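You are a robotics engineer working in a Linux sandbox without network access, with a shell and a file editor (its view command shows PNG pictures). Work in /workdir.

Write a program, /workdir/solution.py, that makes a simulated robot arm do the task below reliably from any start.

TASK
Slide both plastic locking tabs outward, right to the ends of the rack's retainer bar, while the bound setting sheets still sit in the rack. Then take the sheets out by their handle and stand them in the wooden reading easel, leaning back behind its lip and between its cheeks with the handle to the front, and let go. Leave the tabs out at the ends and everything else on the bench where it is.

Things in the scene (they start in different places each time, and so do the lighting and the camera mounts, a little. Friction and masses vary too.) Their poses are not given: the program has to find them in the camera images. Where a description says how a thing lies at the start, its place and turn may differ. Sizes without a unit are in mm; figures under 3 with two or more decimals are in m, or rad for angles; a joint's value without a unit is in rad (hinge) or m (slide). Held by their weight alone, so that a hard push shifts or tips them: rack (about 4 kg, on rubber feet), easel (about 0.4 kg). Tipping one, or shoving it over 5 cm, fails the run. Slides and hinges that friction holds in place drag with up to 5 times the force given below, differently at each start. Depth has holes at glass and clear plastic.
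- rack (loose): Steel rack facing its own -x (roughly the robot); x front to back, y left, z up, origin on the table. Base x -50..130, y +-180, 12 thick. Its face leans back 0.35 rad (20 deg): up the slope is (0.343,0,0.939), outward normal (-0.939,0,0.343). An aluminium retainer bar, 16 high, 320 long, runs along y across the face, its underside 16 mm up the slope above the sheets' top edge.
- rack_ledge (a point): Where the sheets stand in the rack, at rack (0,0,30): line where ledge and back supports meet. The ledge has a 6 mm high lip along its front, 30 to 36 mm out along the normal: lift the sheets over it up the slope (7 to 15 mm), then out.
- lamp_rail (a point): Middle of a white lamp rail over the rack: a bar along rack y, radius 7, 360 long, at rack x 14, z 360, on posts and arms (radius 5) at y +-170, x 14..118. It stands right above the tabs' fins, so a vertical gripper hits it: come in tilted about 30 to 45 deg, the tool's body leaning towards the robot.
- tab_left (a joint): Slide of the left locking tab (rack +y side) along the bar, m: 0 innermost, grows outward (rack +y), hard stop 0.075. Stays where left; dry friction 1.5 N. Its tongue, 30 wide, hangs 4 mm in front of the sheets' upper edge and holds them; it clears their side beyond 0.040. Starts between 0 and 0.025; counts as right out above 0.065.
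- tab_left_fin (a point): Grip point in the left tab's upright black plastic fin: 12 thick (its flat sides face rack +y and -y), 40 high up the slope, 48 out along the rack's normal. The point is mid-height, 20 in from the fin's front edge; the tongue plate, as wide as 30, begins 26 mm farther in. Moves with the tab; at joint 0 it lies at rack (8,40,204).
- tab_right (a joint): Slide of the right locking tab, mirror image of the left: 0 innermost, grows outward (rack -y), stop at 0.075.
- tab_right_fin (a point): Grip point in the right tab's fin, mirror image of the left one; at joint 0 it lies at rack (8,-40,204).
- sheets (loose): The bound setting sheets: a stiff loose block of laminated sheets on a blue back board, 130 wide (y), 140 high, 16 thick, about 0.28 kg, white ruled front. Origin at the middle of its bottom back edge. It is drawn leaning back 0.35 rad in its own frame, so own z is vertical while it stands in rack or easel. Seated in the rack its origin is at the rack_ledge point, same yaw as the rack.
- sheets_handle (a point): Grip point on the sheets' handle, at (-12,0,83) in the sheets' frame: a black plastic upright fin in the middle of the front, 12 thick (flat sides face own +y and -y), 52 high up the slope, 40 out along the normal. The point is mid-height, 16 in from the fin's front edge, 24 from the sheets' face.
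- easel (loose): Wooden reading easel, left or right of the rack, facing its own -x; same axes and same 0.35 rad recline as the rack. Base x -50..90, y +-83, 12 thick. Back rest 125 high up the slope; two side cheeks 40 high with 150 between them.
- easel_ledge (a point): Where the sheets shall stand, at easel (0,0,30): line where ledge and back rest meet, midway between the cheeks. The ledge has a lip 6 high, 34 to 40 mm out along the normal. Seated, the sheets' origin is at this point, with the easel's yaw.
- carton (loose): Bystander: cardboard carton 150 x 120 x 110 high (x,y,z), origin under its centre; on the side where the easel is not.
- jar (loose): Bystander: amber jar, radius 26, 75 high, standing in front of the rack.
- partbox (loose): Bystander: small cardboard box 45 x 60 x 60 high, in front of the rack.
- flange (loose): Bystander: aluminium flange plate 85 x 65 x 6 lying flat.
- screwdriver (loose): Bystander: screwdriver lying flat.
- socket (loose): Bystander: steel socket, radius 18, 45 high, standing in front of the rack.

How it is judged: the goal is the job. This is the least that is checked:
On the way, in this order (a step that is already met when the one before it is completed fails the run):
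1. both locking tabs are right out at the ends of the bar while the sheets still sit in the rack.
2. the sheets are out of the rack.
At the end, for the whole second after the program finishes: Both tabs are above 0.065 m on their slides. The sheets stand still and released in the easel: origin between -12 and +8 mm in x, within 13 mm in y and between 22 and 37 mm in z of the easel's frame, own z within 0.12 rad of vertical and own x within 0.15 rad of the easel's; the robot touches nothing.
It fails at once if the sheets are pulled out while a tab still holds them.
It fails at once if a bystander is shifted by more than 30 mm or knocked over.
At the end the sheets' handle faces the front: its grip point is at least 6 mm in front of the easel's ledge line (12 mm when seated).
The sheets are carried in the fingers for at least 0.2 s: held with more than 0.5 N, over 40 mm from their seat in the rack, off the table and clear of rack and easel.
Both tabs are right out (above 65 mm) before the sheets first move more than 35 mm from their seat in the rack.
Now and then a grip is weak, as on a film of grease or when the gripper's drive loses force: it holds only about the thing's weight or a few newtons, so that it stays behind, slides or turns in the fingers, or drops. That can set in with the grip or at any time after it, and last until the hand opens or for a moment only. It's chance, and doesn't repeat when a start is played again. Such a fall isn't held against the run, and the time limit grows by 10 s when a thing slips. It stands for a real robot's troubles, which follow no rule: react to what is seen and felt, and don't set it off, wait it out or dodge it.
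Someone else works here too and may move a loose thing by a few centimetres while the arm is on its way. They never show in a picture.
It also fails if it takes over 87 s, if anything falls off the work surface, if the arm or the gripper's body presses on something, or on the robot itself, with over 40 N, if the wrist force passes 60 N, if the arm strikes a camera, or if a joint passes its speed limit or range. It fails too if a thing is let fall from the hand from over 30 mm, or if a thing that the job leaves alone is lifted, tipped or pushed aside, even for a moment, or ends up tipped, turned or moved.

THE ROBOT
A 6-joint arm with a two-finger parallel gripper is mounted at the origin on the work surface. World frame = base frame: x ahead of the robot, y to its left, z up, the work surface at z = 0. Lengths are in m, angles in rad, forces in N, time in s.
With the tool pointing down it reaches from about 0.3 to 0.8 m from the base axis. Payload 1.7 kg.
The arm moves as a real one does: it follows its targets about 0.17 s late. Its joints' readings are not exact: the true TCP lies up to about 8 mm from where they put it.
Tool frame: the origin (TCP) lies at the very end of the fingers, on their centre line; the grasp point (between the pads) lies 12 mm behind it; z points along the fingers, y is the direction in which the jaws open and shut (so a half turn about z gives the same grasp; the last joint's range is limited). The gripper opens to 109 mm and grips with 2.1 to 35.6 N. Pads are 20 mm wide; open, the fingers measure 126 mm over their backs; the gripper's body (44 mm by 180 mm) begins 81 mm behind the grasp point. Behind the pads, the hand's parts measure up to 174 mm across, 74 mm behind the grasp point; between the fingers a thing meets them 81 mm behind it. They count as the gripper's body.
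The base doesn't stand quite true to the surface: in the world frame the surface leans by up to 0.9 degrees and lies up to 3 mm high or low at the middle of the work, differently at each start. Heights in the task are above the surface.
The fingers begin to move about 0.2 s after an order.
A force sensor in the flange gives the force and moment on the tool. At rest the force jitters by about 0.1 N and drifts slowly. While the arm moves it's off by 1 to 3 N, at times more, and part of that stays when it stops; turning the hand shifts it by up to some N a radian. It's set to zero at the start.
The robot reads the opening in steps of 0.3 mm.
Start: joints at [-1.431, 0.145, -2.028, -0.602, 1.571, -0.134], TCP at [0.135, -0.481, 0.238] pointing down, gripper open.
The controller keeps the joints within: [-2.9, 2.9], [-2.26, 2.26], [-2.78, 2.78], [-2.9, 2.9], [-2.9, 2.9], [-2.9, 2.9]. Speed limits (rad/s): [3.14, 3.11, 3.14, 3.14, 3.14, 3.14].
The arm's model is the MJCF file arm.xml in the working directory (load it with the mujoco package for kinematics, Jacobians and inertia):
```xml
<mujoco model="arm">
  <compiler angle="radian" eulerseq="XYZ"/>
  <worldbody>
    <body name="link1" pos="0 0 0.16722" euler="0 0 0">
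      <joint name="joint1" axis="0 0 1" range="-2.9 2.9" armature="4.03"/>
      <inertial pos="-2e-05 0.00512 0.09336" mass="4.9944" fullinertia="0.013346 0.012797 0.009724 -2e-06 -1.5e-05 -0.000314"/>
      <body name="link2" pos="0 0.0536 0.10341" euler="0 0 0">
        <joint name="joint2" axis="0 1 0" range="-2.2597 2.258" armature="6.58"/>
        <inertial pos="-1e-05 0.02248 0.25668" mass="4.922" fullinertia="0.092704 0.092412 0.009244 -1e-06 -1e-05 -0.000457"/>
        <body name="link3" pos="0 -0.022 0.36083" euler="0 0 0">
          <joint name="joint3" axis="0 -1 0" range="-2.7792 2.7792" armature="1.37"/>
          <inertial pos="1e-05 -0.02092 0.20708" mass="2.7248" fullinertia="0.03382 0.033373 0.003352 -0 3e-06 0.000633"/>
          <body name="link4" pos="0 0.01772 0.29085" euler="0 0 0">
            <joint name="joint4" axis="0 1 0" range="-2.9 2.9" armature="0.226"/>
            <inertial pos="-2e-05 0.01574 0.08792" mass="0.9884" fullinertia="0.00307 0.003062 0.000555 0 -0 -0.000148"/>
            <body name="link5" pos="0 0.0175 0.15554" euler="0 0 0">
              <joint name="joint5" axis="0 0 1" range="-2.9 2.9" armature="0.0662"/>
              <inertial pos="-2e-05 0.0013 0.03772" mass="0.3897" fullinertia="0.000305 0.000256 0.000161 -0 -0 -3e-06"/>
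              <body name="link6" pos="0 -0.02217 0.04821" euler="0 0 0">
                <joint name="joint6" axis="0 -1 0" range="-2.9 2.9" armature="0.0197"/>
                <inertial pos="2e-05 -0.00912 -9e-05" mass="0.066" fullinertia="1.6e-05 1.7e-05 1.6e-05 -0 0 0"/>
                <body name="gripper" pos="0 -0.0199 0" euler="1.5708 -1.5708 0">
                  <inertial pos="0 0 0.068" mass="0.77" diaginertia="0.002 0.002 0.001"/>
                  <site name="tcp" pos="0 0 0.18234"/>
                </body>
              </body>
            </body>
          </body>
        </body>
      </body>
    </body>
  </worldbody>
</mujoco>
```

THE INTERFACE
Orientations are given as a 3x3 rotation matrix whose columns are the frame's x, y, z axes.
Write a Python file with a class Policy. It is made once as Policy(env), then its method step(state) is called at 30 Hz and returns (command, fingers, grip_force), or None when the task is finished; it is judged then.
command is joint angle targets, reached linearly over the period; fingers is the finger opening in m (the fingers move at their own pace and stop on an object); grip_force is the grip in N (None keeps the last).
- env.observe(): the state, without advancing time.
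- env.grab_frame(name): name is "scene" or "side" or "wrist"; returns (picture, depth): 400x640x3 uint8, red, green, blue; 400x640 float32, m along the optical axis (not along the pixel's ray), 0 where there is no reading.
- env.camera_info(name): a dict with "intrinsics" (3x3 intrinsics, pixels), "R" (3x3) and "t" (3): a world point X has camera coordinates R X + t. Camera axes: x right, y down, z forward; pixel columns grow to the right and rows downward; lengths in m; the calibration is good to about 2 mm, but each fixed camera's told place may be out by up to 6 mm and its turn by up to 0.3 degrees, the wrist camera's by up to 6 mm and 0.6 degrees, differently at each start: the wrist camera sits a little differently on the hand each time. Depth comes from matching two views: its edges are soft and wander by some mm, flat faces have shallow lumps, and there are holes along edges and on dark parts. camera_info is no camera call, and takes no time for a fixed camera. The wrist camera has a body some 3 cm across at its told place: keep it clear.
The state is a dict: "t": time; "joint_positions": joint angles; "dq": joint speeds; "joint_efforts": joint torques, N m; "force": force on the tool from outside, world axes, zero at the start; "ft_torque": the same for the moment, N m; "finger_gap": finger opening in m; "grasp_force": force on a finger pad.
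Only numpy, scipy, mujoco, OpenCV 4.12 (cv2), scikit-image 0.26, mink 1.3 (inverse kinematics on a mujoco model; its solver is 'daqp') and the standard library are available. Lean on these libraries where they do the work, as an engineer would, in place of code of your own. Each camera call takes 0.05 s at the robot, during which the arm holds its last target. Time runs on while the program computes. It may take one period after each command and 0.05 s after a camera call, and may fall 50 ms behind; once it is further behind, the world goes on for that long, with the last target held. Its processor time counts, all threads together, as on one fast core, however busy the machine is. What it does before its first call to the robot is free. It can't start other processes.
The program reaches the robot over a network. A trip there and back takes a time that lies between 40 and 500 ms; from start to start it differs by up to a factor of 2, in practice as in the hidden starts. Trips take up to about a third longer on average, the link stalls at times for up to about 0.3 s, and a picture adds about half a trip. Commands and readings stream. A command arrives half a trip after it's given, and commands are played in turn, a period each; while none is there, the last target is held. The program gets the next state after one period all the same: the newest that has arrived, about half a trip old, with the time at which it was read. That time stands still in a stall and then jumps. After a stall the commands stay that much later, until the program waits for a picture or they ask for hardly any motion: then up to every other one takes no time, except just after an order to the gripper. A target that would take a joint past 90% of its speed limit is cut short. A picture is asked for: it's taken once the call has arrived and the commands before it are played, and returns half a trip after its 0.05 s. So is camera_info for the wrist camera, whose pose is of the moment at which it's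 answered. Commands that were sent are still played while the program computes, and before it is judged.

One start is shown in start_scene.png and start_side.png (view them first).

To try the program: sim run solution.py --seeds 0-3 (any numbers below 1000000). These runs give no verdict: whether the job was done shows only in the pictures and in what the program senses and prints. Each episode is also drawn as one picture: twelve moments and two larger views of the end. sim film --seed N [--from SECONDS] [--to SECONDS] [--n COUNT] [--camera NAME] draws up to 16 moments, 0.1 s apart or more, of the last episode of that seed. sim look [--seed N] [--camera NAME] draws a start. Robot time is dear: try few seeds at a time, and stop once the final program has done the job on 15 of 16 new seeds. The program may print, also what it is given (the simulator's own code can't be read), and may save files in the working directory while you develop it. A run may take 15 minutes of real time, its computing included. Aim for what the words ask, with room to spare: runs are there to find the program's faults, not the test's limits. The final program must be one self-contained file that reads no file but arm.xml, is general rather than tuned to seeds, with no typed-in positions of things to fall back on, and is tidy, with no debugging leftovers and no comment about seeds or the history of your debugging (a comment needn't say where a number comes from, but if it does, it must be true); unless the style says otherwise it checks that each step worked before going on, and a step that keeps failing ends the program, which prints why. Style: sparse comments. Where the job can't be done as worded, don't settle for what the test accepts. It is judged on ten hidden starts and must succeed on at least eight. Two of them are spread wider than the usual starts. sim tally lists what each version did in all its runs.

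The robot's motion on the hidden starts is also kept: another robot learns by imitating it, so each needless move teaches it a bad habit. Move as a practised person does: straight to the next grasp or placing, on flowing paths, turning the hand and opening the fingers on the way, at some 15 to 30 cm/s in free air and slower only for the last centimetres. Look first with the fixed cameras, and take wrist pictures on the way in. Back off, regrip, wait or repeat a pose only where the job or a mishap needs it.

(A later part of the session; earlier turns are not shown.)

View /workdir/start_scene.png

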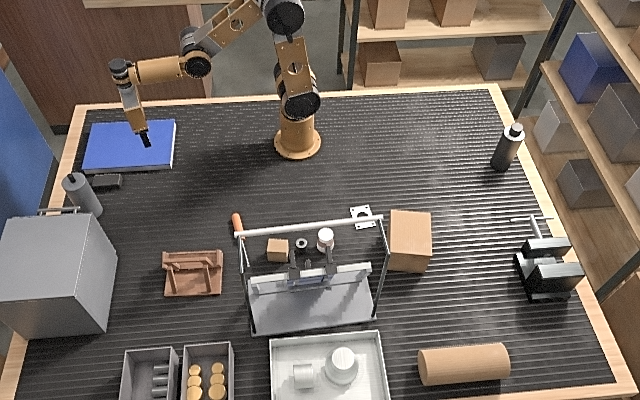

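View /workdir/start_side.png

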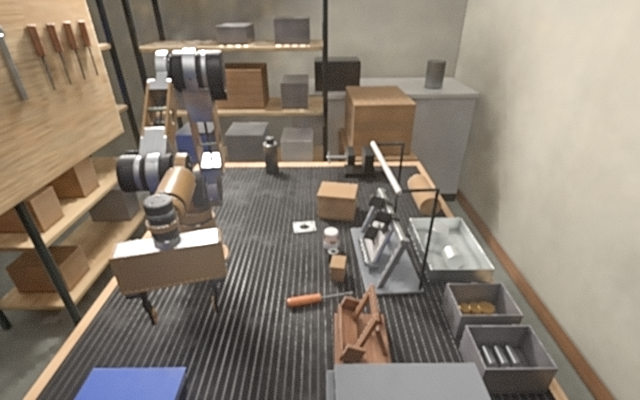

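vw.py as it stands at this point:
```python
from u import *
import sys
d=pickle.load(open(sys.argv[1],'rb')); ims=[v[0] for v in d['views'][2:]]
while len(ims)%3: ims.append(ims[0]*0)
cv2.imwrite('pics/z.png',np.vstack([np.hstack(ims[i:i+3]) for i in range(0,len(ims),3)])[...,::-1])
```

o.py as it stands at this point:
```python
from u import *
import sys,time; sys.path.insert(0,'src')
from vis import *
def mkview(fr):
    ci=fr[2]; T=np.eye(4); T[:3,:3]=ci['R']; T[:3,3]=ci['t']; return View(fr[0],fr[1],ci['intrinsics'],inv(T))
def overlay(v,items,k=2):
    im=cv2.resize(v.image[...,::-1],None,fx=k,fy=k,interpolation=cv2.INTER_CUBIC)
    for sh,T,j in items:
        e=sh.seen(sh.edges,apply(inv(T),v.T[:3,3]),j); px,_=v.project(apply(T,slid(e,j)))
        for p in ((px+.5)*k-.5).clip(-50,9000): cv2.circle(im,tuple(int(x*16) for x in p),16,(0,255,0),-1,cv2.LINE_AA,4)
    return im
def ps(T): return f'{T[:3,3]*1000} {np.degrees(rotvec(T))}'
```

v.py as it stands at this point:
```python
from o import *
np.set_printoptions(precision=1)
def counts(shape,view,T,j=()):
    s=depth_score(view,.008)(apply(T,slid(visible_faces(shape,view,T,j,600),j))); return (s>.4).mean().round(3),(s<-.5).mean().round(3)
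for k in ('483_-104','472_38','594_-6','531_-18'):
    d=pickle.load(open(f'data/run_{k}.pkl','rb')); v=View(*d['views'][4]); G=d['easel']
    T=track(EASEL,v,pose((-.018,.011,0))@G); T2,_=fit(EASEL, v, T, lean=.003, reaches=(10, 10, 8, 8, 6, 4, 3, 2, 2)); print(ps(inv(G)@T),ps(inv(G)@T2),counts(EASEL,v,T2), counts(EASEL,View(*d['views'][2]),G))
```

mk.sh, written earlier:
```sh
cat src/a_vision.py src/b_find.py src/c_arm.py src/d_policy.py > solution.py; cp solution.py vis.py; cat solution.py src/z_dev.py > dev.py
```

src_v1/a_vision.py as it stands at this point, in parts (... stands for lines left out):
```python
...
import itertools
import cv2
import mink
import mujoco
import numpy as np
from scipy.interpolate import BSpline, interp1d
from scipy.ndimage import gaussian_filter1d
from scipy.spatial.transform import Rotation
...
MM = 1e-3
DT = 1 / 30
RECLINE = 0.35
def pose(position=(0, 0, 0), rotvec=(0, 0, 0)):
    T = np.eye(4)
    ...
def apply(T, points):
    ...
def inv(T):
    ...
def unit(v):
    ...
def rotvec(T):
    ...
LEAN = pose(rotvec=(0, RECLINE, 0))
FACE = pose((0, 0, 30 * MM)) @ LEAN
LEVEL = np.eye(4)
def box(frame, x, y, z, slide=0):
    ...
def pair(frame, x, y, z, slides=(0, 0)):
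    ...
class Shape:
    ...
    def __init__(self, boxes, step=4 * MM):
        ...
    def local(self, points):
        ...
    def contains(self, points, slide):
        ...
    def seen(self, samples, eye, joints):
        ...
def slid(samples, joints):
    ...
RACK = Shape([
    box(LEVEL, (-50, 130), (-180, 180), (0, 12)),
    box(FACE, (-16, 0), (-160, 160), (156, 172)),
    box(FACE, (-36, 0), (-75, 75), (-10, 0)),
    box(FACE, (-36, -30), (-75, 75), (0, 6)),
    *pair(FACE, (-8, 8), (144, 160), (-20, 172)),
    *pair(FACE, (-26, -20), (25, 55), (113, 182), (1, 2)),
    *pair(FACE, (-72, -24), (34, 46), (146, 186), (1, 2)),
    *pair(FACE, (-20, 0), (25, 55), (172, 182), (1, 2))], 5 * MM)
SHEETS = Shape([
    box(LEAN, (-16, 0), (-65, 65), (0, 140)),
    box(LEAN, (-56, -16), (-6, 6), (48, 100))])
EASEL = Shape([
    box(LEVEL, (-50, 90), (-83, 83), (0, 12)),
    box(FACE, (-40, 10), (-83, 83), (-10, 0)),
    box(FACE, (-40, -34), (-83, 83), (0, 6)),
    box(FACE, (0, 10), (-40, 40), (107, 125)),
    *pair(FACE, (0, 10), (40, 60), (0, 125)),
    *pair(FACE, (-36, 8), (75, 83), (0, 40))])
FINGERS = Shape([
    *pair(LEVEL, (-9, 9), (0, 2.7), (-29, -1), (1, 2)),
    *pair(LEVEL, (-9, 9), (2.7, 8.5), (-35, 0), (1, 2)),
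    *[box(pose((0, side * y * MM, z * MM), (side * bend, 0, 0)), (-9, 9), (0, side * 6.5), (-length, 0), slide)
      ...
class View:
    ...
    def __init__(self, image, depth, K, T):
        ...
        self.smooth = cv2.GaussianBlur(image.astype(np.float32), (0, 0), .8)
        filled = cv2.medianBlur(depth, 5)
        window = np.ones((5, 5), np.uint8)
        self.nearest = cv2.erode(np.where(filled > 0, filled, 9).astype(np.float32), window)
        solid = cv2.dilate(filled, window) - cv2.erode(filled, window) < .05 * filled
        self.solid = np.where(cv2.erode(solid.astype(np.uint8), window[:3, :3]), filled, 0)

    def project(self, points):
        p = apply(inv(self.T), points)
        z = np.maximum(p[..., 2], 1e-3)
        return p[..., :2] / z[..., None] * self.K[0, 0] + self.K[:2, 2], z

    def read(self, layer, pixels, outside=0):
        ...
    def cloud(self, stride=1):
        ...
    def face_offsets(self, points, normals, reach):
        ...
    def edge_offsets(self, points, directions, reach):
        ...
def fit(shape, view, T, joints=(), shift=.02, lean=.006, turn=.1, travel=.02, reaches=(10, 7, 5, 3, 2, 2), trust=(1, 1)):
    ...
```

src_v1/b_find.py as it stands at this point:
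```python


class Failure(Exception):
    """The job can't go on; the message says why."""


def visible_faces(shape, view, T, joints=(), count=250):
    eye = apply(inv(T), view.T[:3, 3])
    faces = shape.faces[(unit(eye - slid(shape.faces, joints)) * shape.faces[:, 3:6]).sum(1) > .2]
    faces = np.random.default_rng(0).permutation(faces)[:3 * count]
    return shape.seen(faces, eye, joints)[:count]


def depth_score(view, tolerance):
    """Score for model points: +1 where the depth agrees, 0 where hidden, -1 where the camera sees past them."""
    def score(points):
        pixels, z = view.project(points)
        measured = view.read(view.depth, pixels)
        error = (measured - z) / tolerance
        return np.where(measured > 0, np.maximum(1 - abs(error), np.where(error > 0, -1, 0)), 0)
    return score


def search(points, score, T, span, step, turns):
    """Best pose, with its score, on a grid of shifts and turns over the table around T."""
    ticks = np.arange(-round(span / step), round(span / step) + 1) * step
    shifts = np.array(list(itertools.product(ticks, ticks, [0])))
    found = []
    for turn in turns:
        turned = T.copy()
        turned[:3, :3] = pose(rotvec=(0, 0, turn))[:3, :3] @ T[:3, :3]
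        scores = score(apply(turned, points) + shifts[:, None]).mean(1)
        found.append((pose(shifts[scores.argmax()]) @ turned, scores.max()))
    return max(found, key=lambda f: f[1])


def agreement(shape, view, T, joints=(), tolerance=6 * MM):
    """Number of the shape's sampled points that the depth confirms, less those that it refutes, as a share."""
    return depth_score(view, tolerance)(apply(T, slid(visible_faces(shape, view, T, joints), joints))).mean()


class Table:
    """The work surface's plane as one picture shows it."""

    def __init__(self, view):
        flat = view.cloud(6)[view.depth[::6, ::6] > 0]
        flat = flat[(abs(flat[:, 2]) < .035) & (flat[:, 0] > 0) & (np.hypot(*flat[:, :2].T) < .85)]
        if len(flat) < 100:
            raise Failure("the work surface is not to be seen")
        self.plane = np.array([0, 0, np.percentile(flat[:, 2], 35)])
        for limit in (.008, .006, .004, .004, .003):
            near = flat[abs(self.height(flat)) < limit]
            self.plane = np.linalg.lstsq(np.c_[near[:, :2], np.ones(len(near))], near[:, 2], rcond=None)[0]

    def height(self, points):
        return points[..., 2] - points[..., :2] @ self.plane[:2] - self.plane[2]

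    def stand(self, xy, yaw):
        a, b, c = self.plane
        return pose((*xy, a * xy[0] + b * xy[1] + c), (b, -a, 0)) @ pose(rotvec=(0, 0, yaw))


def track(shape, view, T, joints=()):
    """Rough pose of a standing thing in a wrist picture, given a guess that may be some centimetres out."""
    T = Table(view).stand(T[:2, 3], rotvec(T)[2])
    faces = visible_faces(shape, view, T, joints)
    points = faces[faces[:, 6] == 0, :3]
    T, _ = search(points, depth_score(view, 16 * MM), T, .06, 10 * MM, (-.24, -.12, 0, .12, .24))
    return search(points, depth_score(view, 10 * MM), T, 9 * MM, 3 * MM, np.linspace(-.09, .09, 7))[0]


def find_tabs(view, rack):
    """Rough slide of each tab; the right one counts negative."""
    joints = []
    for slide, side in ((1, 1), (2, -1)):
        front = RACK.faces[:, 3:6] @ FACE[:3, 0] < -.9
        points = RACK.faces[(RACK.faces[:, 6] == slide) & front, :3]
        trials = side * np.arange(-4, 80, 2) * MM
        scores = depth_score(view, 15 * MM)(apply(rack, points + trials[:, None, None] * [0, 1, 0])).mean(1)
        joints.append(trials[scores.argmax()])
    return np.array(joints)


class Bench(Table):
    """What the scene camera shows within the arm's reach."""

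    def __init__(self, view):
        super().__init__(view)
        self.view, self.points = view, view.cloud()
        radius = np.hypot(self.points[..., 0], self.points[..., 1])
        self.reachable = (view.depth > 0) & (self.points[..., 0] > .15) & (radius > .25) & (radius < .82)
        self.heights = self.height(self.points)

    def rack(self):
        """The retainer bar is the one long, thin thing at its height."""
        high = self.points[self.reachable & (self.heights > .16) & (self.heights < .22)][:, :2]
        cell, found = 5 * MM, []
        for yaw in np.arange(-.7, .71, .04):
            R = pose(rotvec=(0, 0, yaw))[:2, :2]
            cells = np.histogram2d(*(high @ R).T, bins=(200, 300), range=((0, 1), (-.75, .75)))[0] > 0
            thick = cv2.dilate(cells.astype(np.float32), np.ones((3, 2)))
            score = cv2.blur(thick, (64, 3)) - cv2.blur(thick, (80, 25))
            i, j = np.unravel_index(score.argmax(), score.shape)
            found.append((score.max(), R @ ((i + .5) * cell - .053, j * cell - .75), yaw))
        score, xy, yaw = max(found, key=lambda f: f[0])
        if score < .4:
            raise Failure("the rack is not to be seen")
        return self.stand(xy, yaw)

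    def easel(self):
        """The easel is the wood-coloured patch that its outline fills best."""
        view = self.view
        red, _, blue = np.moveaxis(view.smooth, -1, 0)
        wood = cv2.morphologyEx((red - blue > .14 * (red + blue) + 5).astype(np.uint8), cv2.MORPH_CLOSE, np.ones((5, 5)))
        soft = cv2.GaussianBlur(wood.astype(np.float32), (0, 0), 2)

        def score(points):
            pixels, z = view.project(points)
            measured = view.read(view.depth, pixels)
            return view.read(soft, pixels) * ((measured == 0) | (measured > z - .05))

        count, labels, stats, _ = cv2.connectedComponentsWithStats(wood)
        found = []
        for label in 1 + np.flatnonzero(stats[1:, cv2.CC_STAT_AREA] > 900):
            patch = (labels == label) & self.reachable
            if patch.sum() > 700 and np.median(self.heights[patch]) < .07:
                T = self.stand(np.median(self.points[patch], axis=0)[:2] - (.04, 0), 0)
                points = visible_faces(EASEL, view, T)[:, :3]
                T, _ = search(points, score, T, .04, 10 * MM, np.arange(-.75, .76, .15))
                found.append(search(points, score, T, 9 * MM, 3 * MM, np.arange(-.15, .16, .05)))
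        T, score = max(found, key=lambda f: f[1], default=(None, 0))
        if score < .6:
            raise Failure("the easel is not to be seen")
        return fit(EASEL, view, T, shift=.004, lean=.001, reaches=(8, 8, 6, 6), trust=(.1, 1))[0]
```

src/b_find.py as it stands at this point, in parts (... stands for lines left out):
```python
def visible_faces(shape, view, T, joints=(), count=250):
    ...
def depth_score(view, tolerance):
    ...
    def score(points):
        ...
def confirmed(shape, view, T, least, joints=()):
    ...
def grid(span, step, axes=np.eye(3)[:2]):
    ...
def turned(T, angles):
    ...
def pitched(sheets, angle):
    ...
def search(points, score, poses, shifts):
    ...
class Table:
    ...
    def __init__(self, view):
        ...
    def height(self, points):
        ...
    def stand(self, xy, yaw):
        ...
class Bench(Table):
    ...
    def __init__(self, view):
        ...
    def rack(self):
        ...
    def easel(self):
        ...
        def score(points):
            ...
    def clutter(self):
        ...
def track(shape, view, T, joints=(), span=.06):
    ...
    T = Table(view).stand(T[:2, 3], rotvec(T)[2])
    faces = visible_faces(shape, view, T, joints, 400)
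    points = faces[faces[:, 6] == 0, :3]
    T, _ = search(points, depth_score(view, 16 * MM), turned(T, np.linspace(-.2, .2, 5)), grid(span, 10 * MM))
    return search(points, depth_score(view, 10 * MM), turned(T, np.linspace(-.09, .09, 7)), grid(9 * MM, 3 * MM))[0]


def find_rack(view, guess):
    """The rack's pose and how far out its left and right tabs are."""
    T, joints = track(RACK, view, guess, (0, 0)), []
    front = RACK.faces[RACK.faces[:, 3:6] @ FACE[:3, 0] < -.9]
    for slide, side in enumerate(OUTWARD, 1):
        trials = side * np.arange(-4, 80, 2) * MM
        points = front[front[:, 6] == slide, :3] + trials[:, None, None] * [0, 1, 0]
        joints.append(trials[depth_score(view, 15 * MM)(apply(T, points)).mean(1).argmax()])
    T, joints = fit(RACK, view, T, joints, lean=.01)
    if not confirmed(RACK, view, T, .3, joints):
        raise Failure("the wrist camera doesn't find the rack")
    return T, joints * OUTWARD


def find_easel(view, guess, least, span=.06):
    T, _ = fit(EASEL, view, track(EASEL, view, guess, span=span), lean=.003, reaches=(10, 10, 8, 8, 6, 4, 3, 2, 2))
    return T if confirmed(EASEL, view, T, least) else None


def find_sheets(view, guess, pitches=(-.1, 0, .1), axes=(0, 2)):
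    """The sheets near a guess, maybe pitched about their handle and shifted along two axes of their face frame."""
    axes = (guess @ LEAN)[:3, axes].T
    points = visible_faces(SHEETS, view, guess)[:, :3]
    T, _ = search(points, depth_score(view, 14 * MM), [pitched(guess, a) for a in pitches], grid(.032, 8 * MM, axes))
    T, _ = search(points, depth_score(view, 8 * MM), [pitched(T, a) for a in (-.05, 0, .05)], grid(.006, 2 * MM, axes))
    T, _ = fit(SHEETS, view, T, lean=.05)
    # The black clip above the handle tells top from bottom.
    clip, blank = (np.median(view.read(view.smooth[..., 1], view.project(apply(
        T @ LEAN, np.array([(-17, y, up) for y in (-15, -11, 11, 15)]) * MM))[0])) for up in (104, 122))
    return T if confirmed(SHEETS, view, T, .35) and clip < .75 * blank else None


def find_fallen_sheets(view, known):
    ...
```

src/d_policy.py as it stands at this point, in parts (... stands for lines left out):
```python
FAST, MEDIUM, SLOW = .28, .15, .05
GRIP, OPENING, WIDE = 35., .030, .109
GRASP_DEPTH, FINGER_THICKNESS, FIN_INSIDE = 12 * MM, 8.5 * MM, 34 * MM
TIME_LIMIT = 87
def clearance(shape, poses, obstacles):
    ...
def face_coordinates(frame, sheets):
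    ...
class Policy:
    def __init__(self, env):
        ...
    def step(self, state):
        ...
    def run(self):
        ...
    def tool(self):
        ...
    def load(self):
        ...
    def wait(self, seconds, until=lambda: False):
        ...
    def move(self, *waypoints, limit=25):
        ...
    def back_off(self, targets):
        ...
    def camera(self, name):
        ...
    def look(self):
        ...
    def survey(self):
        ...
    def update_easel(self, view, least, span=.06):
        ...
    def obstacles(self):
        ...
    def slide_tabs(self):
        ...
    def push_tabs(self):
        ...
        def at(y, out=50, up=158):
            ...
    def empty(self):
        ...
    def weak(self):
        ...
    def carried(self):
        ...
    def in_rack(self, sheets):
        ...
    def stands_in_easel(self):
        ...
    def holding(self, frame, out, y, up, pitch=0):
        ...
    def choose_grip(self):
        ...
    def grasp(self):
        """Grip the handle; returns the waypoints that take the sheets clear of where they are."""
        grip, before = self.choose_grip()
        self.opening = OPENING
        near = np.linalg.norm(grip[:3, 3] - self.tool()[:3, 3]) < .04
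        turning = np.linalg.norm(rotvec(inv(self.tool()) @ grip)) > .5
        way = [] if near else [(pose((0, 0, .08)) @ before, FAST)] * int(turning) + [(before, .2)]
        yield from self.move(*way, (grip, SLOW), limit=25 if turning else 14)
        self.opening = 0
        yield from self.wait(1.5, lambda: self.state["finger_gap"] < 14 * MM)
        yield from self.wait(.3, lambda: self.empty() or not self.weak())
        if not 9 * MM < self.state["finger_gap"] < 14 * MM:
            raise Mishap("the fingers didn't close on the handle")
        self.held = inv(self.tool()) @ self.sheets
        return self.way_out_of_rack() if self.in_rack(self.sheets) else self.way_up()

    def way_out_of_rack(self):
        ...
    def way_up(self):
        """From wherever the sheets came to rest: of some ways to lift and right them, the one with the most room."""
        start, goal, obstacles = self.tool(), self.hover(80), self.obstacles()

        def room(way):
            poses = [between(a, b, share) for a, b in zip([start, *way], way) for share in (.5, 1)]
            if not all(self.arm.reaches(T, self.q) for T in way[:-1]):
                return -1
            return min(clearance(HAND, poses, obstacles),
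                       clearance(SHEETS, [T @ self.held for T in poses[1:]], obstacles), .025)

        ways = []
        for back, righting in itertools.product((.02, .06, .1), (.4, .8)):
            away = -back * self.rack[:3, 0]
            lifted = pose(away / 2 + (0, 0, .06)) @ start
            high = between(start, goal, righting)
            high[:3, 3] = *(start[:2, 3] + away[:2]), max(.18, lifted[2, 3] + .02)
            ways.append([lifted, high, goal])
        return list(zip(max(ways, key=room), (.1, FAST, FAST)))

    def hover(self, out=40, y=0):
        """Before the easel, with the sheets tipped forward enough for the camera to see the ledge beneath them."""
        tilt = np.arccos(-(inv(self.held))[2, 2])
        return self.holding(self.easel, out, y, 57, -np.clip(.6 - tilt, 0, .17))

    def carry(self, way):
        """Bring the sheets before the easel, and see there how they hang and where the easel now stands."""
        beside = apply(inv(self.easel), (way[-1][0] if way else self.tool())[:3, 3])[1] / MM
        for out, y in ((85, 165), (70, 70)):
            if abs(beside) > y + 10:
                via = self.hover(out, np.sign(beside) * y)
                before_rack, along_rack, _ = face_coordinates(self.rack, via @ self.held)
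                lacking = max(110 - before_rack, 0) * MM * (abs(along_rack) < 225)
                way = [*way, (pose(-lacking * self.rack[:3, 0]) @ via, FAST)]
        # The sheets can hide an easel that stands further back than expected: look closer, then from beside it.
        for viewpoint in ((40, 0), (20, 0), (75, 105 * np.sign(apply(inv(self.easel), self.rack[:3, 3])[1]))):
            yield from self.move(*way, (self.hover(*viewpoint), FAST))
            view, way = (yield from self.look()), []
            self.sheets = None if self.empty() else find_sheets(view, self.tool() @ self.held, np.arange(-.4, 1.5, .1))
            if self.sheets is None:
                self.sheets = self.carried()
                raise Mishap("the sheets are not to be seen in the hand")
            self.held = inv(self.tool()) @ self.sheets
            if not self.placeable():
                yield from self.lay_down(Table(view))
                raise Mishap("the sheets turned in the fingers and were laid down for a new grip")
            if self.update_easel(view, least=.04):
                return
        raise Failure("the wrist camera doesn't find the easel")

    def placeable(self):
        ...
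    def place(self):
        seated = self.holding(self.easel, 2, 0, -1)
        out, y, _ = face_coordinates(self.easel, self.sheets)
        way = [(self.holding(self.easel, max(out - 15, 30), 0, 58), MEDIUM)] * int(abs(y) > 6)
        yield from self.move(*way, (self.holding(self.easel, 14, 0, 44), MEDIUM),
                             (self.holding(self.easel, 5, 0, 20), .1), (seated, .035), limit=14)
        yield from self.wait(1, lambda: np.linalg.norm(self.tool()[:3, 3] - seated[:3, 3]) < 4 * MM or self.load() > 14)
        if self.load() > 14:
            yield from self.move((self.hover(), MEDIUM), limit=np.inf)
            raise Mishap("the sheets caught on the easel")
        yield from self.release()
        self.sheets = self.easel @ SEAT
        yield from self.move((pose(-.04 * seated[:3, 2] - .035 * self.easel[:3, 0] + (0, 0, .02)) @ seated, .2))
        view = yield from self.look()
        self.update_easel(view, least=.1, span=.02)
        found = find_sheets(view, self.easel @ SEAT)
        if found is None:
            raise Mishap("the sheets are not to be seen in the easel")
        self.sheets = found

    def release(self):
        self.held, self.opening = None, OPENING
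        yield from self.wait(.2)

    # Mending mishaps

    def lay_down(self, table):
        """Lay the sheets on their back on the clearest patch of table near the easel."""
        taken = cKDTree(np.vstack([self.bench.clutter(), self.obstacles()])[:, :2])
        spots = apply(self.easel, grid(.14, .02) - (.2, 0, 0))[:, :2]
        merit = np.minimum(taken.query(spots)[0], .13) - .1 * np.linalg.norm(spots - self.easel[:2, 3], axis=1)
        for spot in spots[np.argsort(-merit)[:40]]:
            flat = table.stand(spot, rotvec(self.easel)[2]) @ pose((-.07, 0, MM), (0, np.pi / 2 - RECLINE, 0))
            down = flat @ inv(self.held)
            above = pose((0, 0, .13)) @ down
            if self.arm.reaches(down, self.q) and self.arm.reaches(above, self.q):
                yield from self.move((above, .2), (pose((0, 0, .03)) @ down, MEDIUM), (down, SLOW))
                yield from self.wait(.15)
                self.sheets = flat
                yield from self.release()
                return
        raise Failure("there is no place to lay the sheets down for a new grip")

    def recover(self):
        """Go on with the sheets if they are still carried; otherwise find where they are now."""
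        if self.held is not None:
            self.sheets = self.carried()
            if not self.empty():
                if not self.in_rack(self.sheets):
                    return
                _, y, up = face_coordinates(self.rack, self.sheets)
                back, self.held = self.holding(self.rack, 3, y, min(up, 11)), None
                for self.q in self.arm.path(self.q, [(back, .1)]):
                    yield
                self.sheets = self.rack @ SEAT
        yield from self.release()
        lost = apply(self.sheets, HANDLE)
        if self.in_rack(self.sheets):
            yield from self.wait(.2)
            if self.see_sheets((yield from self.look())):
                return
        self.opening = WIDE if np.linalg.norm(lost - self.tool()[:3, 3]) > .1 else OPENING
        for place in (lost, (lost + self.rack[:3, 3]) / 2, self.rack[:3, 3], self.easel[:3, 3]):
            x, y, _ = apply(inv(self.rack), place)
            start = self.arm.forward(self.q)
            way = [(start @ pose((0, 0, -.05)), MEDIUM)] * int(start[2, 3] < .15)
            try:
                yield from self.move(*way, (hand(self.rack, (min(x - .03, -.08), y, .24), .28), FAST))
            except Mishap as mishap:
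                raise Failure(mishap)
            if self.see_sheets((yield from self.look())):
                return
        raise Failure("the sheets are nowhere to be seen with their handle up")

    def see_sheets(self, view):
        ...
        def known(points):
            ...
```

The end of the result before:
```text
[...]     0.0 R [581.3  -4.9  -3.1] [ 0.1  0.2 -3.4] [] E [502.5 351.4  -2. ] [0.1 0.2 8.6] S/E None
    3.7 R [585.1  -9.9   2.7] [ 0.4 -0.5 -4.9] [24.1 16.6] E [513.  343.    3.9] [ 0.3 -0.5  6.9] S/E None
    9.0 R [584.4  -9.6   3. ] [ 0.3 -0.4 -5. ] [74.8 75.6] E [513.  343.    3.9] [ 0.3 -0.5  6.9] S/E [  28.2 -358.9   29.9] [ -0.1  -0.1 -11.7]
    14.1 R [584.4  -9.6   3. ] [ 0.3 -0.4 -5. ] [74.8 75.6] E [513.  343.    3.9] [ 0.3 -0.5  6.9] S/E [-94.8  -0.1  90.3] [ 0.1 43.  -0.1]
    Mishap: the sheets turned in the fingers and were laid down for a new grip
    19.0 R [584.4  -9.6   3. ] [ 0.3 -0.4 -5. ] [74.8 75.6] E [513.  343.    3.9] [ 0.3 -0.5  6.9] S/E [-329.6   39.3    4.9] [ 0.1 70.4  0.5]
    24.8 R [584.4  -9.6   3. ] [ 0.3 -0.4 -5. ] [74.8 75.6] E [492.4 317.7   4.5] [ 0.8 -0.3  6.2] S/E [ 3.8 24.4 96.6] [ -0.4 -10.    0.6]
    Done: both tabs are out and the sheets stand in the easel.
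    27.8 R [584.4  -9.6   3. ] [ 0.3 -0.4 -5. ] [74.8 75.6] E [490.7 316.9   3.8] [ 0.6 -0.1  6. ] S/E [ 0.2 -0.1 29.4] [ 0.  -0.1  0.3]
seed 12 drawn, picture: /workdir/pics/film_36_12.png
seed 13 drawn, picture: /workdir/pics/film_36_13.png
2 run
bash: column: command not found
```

```bash
cd /workdir; python vw.py data/run_445_109.pkl; python kin.py | awk '{print $1,$2,$3,$7,$11,$15,$17}' | paste - - -
```

View /workdir/pics/z.png

View /workdir/pics/film_36_12.png

```text
0.43 0 0: 7@5.5 26 21 102	0.43 0.1 0.22: 21@7.5 14 20 101	0.43 -0.12 0.22: -4@4.3 31 21 99
0.43 0.1 -0.22: -5@6.8 29 20 101	0.43 -0.12 -0.22: 25@7.9 20 20 102	0.45 0 0: 26@8.3 21 20 98
0.45 0.1 0.22: 30@5.6 12 21 99	0.45 -0.12 0.22: 12@4.4 33 21 102	0.45 0.1 -0.22: 17@6.6 31 21 103
0.45 -0.12 -0.22: 30@4.9 17 21 100	0.48 0 0: 30@5.2 24 20 102	0.48 0.1 0.22: 30@5.5 20 21 102
0.48 -0.12 0.22: 30@4.9 33 20 102	0.48 0.1 -0.22: 30@5.5 32 21 103	0.48 -0.12 -0.22: 30@4.8 25 21 102
0.55 0 0: 30@5.3 32 20 102	0.55 0.1 0.22: 30@5.6 32 21 102	0.55 -0.12 0.22: 30@5.1 34 20 103
0.55 0.1 -0.22: 30@5.6 33 20 102	0.55 -0.12 -0.22: 30@5.0 31 20 102	0.64 0 0: 30@5.5 33 20 103
0.64 0.1 0.22: 30@5.8 33 20 102	0.64 -0.12 0.22: 30@5.3 34 20 102	0.64 0.1 -0.22: 30@5.7 34 20 104
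0.64 -0.12 -0.22: 30@5.2 33 21 104
```

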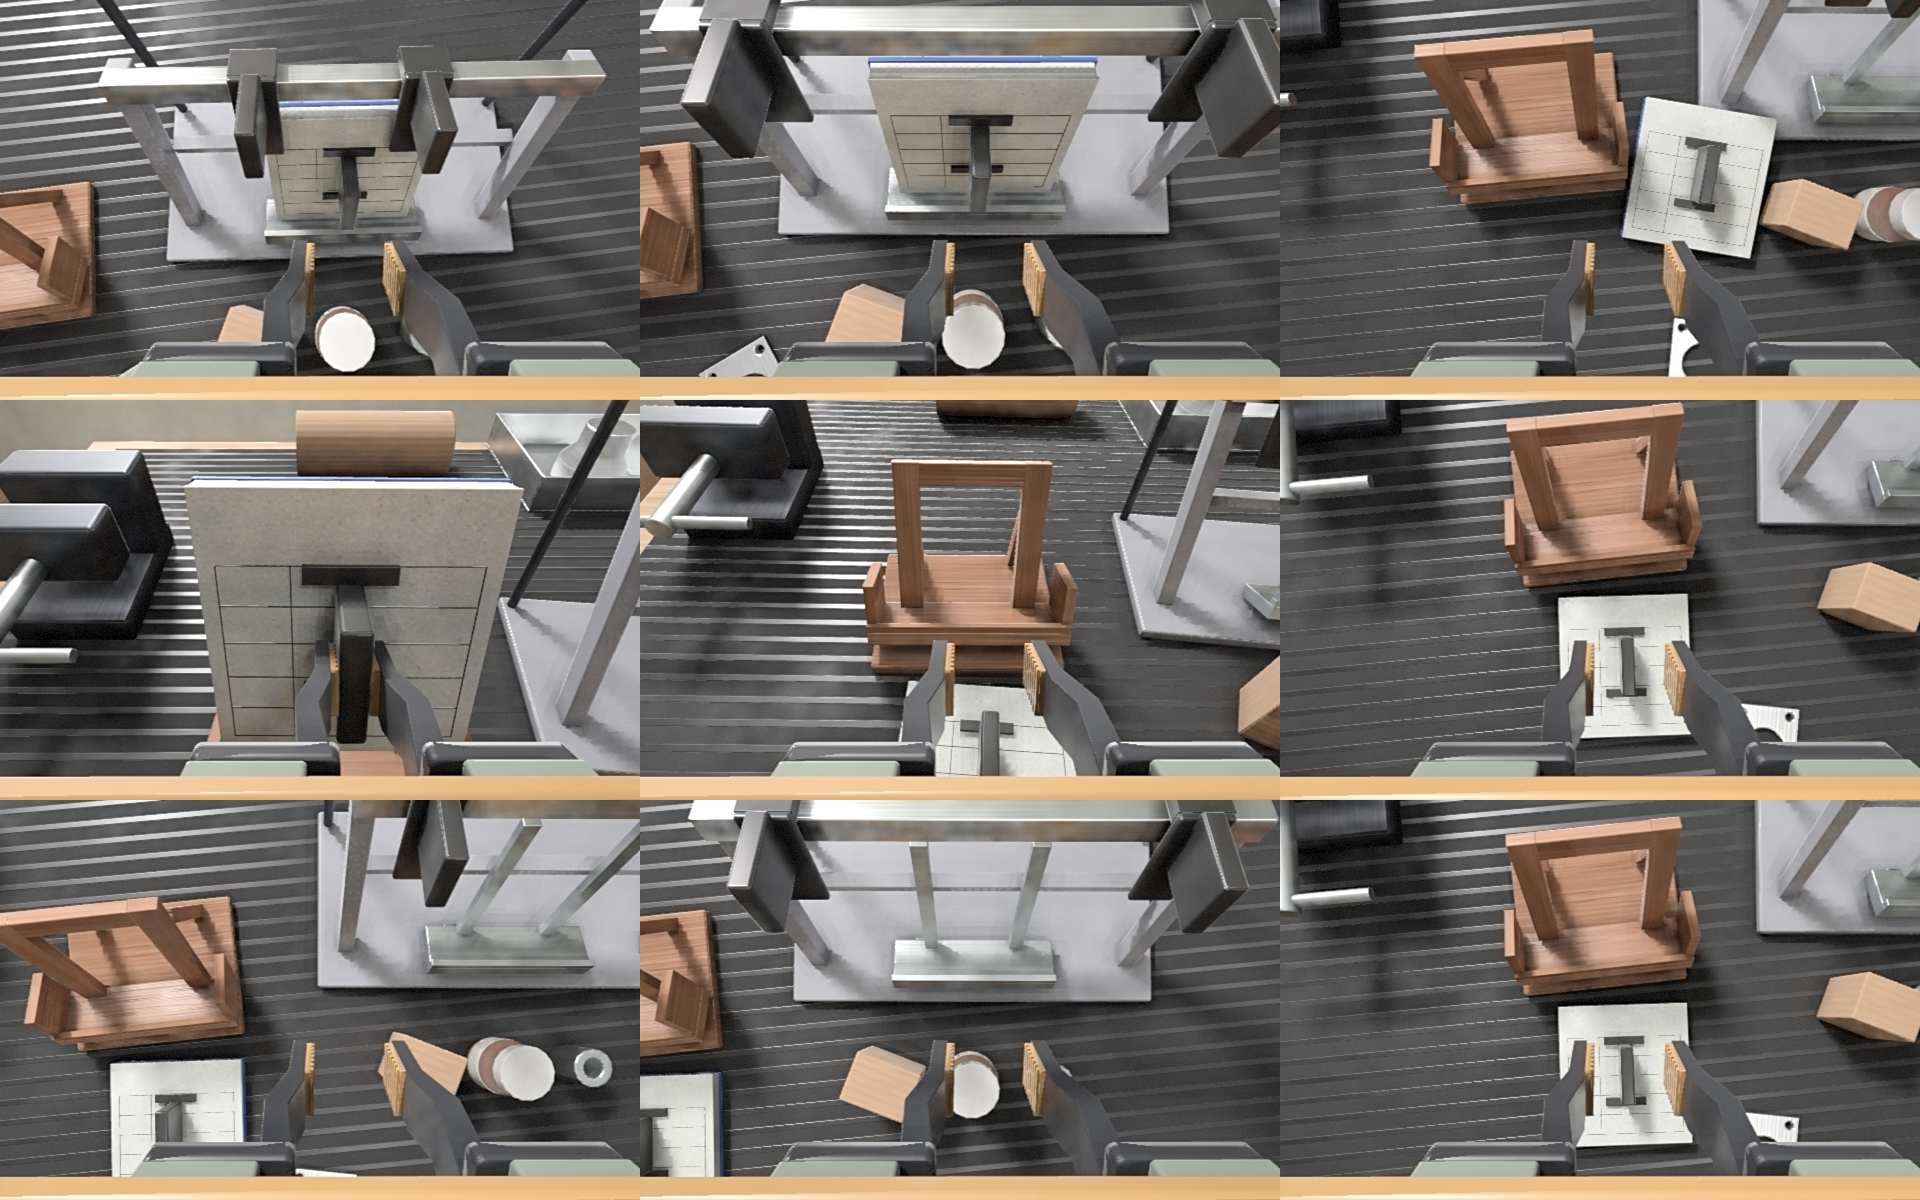

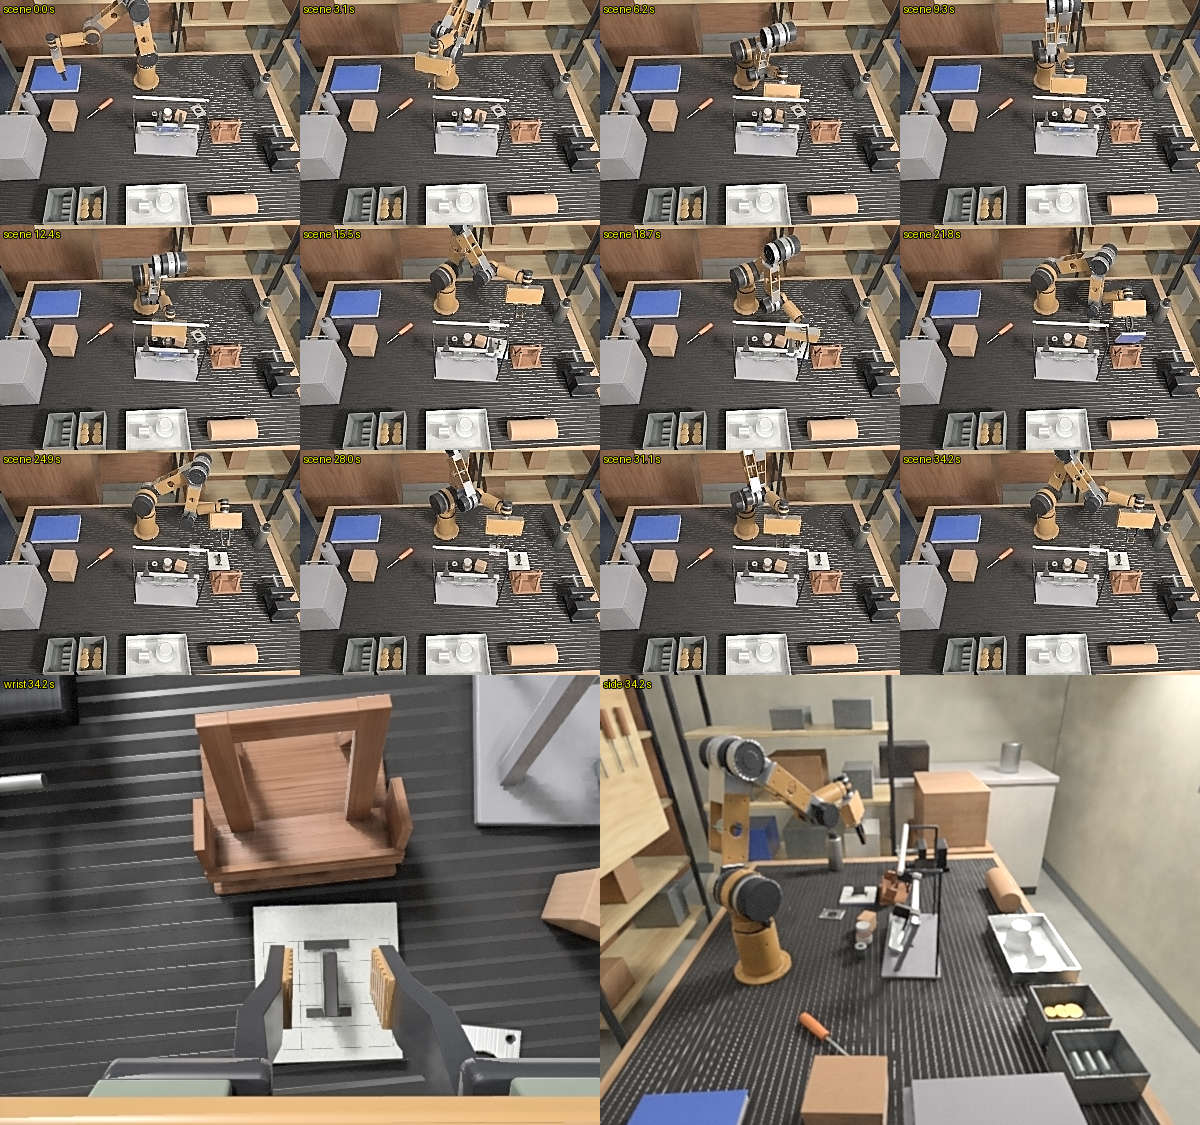

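```bash
cd /workdir; python - <<'E'
s=open('src/a_vision.py').read()
s=s.replace('''    def project(self, points):''','''    def wood(self, least):
        red, _, blue = np.moveaxis(self.smooth, -1, 0)
        return (red - blue > least * (red + blue) + 5).astype(np.uint8)

    def project(self, points):''')
open('src/a_vision.py','w').write(s)
s=open('src/b_find.py').read()
a=s.index("def depth_score"); b=s.index("def grid(")
s=s[:a]+'''def depth_score(view, tolerance, mask=None):
    """Score for model points: +1 where depth and mask agree, 0 where hidden, -1 where the camera sees past them."""
    def score(points):
        pixels, z = view.project(points)
        measured = view.read(view.depth, pixels)
        error = (measured - z) / tolerance
        scores = np.where(measured > 0, np.maximum(1 - abs(error), np.where(error > 0, -1, 0)), 0)
        return scores if mask is None else np.minimum(scores, view.read(mask, pixels))
    return score


def confirmed(shape, view, T, least, joints=(), mask=None):
    """Whether the picture bears out at least this share of the shape's front and refutes little of it."""
    scores = depth_score(view, 8 * MM, mask)(apply(T, slid(visible_faces(shape, view, T, joints, 600), joints)))
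    agreed, refuted = (scores > .4).mean(), (scores < -.5).mean()
    return agreed > least and refuted < .2 * agreed


'''+s[b:]
s=s.replace('''        red, _, blue = np.moveaxis(view.smooth, -1, 0)
        wood = (red - blue > .14 * (red + blue) + 5).astype(np.uint8)
        wood = cv2.morphologyEx(wood, cv2''','''        wood = cv2.morphologyEx(view.wood(.14), cv2''')
a=s.index("def track("); b=s.index("def find_rack")
s=s[:a]+'''def track(shape, view, T, joints=(), span=.06, mask=None):
    """Rough pose of a standing thing in a wrist picture, given a guess that may be some centimetres out."""
    T = Table(view).stand(T[:2, 3], rotvec(T)[2])
    faces = visible_faces(shape, view, T, joints, 400)
    points = faces[faces[:, 6] == 0, :3]
    for tolerance, turns, shifts in ((16 * MM, np.linspace(-.2, .2, 5), grid(span, 10 * MM)),
                                     (10 * MM, np.linspace(-.09, .09, 7), grid(9 * MM, 3 * MM))):
        T, _ = search(points, depth_score(view, tolerance, mask), turned(T, turns), shifts)
    return T


'''+s[b:]
a=s.index("def find_easel("); b=s.index("def find_sheets")
s=s[:a]+'''def find_easel(view, guess, least, span):
    wood = view.wood(.07)
    T = track(EASEL, view, guess, span=span, mask=wood)
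    T, _ = fit(EASEL, view, T, lean=.003, reaches=(10, 10, 8, 8, 6, 4, 3, 2, 2))
    return T if confirmed(EASEL, view, T, least, mask=wood) else None


'''+s[b:]
open('src/b_find.py','w').write(s)

s=open('src/d_policy.py').read()
s=s.replace('''            raise Mishap("the fingers didn't close on the handle")
''','''            raise Mishap("the fingers didn't close on the handle")
        if self.weak():
            raise Mishap("the grip is weak")
''')
a=s.index("    def hover("); b=s.index("            yield from self.move(*way, (self.hover(*viewpoint)")
s=s[:a]+'''    def grip_tilt(self):
        return np.arccos(-self.held[2, 2])

    def hover(self, out=40, y=0):
        """Before the easel, with the sheets tipped forward enough for the camera to see the ledge beneath them."""
        return self.holding(self.easel, out, y, 57, -np.clip(.6 - self.grip_tilt(), 0, .17))

    def way_to_easel(self, start):
        """Waypoints that keep the sheets in front of the tabs' fins and of the easel's near side."""
        out, y, _ = face_coordinates(self.rack, start @ self.held)
        way = [self.holding(self.rack, 105, y, 50)] if out < 90 and abs(y) < 100 else []
        beside = apply(inv(self.easel), start[:3, 3])[1] / MM
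        for out, y in ((85, 165), (70, 70)):
            if abs(beside) > y + 10:
                via = self.hover(out, np.sign(beside) * y)
                before_rack, along_rack, _ = face_coordinates(self.rack, via @ self.held)
                lacking = max(110 - before_rack, 0) * MM * (abs(along_rack) < 225)
                way.append(pose(-lacking * self.rack[:3, 0]) @ via)
        return [(T, FAST) for T in way]

    def carry(self, way):
        """Bring the sheets before the easel, and see there how they hang and where the easel now stands."""
        way = way + self.way_to_easel(way[-1][0] if way else self.arm.forward(self.q))
        # The sheets may hide the easel: then look from closer by, or from beside it.
        aside = (75, 105 * np.sign(apply(inv(self.easel), self.rack[:3, 3])[1]))
        for viewpoint in ((40, 0), (20, 0), aside) if self.grip_tilt() < .55 else (aside, (40, 0)):
'''+s[b:]
s=s.replace("self.update_easel(view, least=.04)","self.update_easel(view, least=.035)")
a=s.index("    def recover("); b=s.index("            x, y, _ = apply(inv(self.rack), place)")
s=s[:a]+'''    def recover(self):
        """Go on with the sheets if they are still carried; otherwise find where they are now."""
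        dropped = self.held is not None and self.empty()
        if dropped:
            self.sheets = self.tool() @ self.held
        elif self.held is not None:
            if not self.in_rack(self.carried()):
                return
            _, y, up = face_coordinates(self.rack, self.carried())
            for self.q in self.arm.path(self.q, [(self.holding(self.rack, 3, y, min(up, 11)), .1)]):
                yield
            self.sheets = self.rack @ SEAT
        self.held, self.opening = None, OPENING
        last = apply(self.sheets, HANDLE)
        if not dropped and np.linalg.norm(last - self.tool()[:3, 3]) < .05:
            yield from self.wait(.3)
            if self.see_sheets((yield from self.look())):
                return
        self.opening = WIDE
        for place in (last, (last + self.rack[:3, 3]) / 2, self.rack[:3, 3], self.easel[:3, 3]):
'''+s[b:]
s=s.replace('''        yield from self.release()
        self.sheets = self.easel @ SEAT
''','''        self.sheets, self.held, self.opening = self.easel @ SEAT, None, OPENING
        yield from self.wait(.2)
''').replace('''                self.sheets = flat
                yield from self.release()
''','''                self.sheets, self.held = flat, None
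''').replace('''    def release(self):
        self.held, self.opening = None, OPENING
        yield from self.wait(.2)

''','')
s=s.replace("self.hover(80), self.obstacles()","self.hover(85), self.obstacles()")
s=s.replace('''            ways.append([lifted, high, goal])
        return list(zip(max(ways, key=room), (.1, FAST, FAST)))''','''            ways.append([lifted, high, goal])
        return list(zip(max(ways, key=room)[:2], (.1, FAST)))''')
open('src/d_policy.py','w').write(s)
E
sh mk.sh
cat > v.py <<'E'
from o import *
import vis
np.set_printoptions(precision=1)
c0=vis.confirmed
def conf(shape, view, T, least, joints=(), mask=None):
    s = depth_score(view, 8 * MM, mask)(apply(T, slid(visible_faces(shape, view, T, joints, 600), joints)))
    r=c0(shape,view,T,least,joints,mask); print(f'[{(s>.4).mean():.3f} {(s<-.5).mean():.3f} {int(r)}]',end=' '); return r
vis.confirmed=conf
for f in sorted(glob.glob('data/run_*')):
    d=pickle.load(open(f,'rb'))
    if 'rack' not in d: continue
    print(f[9:-4],end=' rack ')
    for i in (2,3): find_rack(View(*d['views'][i]),d['rack'])
    print('sheets',end=' '); find_sheets(View(*d['views'][3]),d['rack']@SEAT)
    G=d['easel'] if '445' not in f else pose((.421,.447,0))
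    print('\n   easel',end=' ')
    for v in d['views'][4:]:
        T=find_easel(View(*v),G,.035,.06); print('' if T is None else (T[:2,3]-G[:2,3])*1000,end=' ')
    print()
d=pickle.load(open('data/run_445_109.pkl','rb'))
for i in (4,7,8,10):
    v=View(*d['views'][i]); E=pose((.421,.447,.003))
    known=lambda p:(RACK.distance(apply(inv(d['rack']),p))<.006)|(EASEL.distance(apply(inv(E),p))<.006)|(v.project(p)[1]<.19)
    t=time.time(); T=find_fallen_sheets(v,known); print(i,None if T is None else ps(T),time.time()-t)
E
python v.py; python kin.py | awk '{print $1,$2,$3,$7,$11,$15,$17}' | paste - - - | head -4
```

```text
445_109 rack [0.770 0.018 1] [0.747 0.012 1] sheets [0.909 0.019 1] 
   easel [0.877 0.032 1] [0.1 0.2] [0.013 0.000 0]  [0.815 0.027 1] [ 3.1 -0.3] [0.885 0.010 1] [ 4. -0.] [0.850 0.025 1] [ 6.1 -1.1] [0.315 0.002 1] [ 7.9 -3.1] [0.882 0.013 1] [ 3.6 -0.1] 
472_38 rack [0.753 0.022 1] [0.737 0.012 1] sheets [0.935 0.017 1] 
   easel [0.102 0.000 1] [-0.   1.7] [0.422 0.000 1] [0. 0.] 
483_-104 rack [0.753 0.022 1] [0.740 0.022 1] sheets [0.945 0.005 1] 
   easel [0.030 0.005 0]  [0.378 0.013 1] [ 0.1 -0.9] [0.427 0.002 1] [-0. -0.] 
504_-10 rack [0.695 0.032 1] [0.743 0.023 1] sheets [0.943 0.010 1] 
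   easel [0.000 0.000 0]  [0.137 0.000 1] [-0.1  1.8] [0.432 0.003 1] [0. 0.] 
531_-18 rack [0.683 0.037 1] [0.762 0.013 1] sheets [0.907 0.012 1] 
   easel [0.130 0.000 1] [0.1 0.9] [0.440 0.000 1] [-0.  0.] 
581_-5 rack [0.730 0.017 1] [0.727 0.028 1] sheets [0.938 0.012 1] 
   easel [0.108 0.000 1] [0.7 1.3] [0.112 0.000 1] [-0.7 -1.1] [0.252 0.000 1] [1.7 0.8] [0.397 0.002 1] [ 0. -0.] 
594_-6 rack [0.718 0.023 1] [0.740 0.008 1] sheets [0.933 0.019 1] 
   easel [0.207 0.002 1] [0.3 0.2] [0.425 0.000 1] [-0.  0.] 
[0.735 0.143 1] [0.891 0.003 1] 4 [305.7 312.9   1.1] [  8.7  62.7 -13.2] 0.08885836601257324
[0.665 0.026 1] [0.513 0.147 0] [0.674 0.000 1] 7 [216.4 443.6   0.7] [ 3.2 69.2 -3.8] 0.10030317306518555
[0.542 0.000 1] 8 [217.6 440.9   1.1] [ 2.4 69.  -3.1] 0.058652639389038086
[0.474 0.113 0] [0.691 0.004 1] 10 [215.7 443.2   0.1] [ 3.  69.2 -3.5] 0.07799339294433594
0.43 0 0: 7@5.5 26 21 102	0.43 0.1 0.22: 21@7.5 14 20 101	0.43 -0.12 0.22: -4@4.3 31 21 99
0.43 0.1 -0.22: -5@6.8 29 20 101	0.43 -0.12 -0.22: 25@7.9 20 20 102	0.45 0 0: 26@8.3 21 20 98
0.45 0.1 0.22: 30@5.6 12 21 99	0.45 -0.12 0.22: 12@4.4 33 21 102	0.45 0.1 -0.22: 17@6.6 31 21 103
0.45 -0.12 -0.22: 30@4.9 17 21 100	0.48 0 0: 30@5.2 24 20 102	0.48 0.1 0.22: 30@5.5 20 21 102
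```

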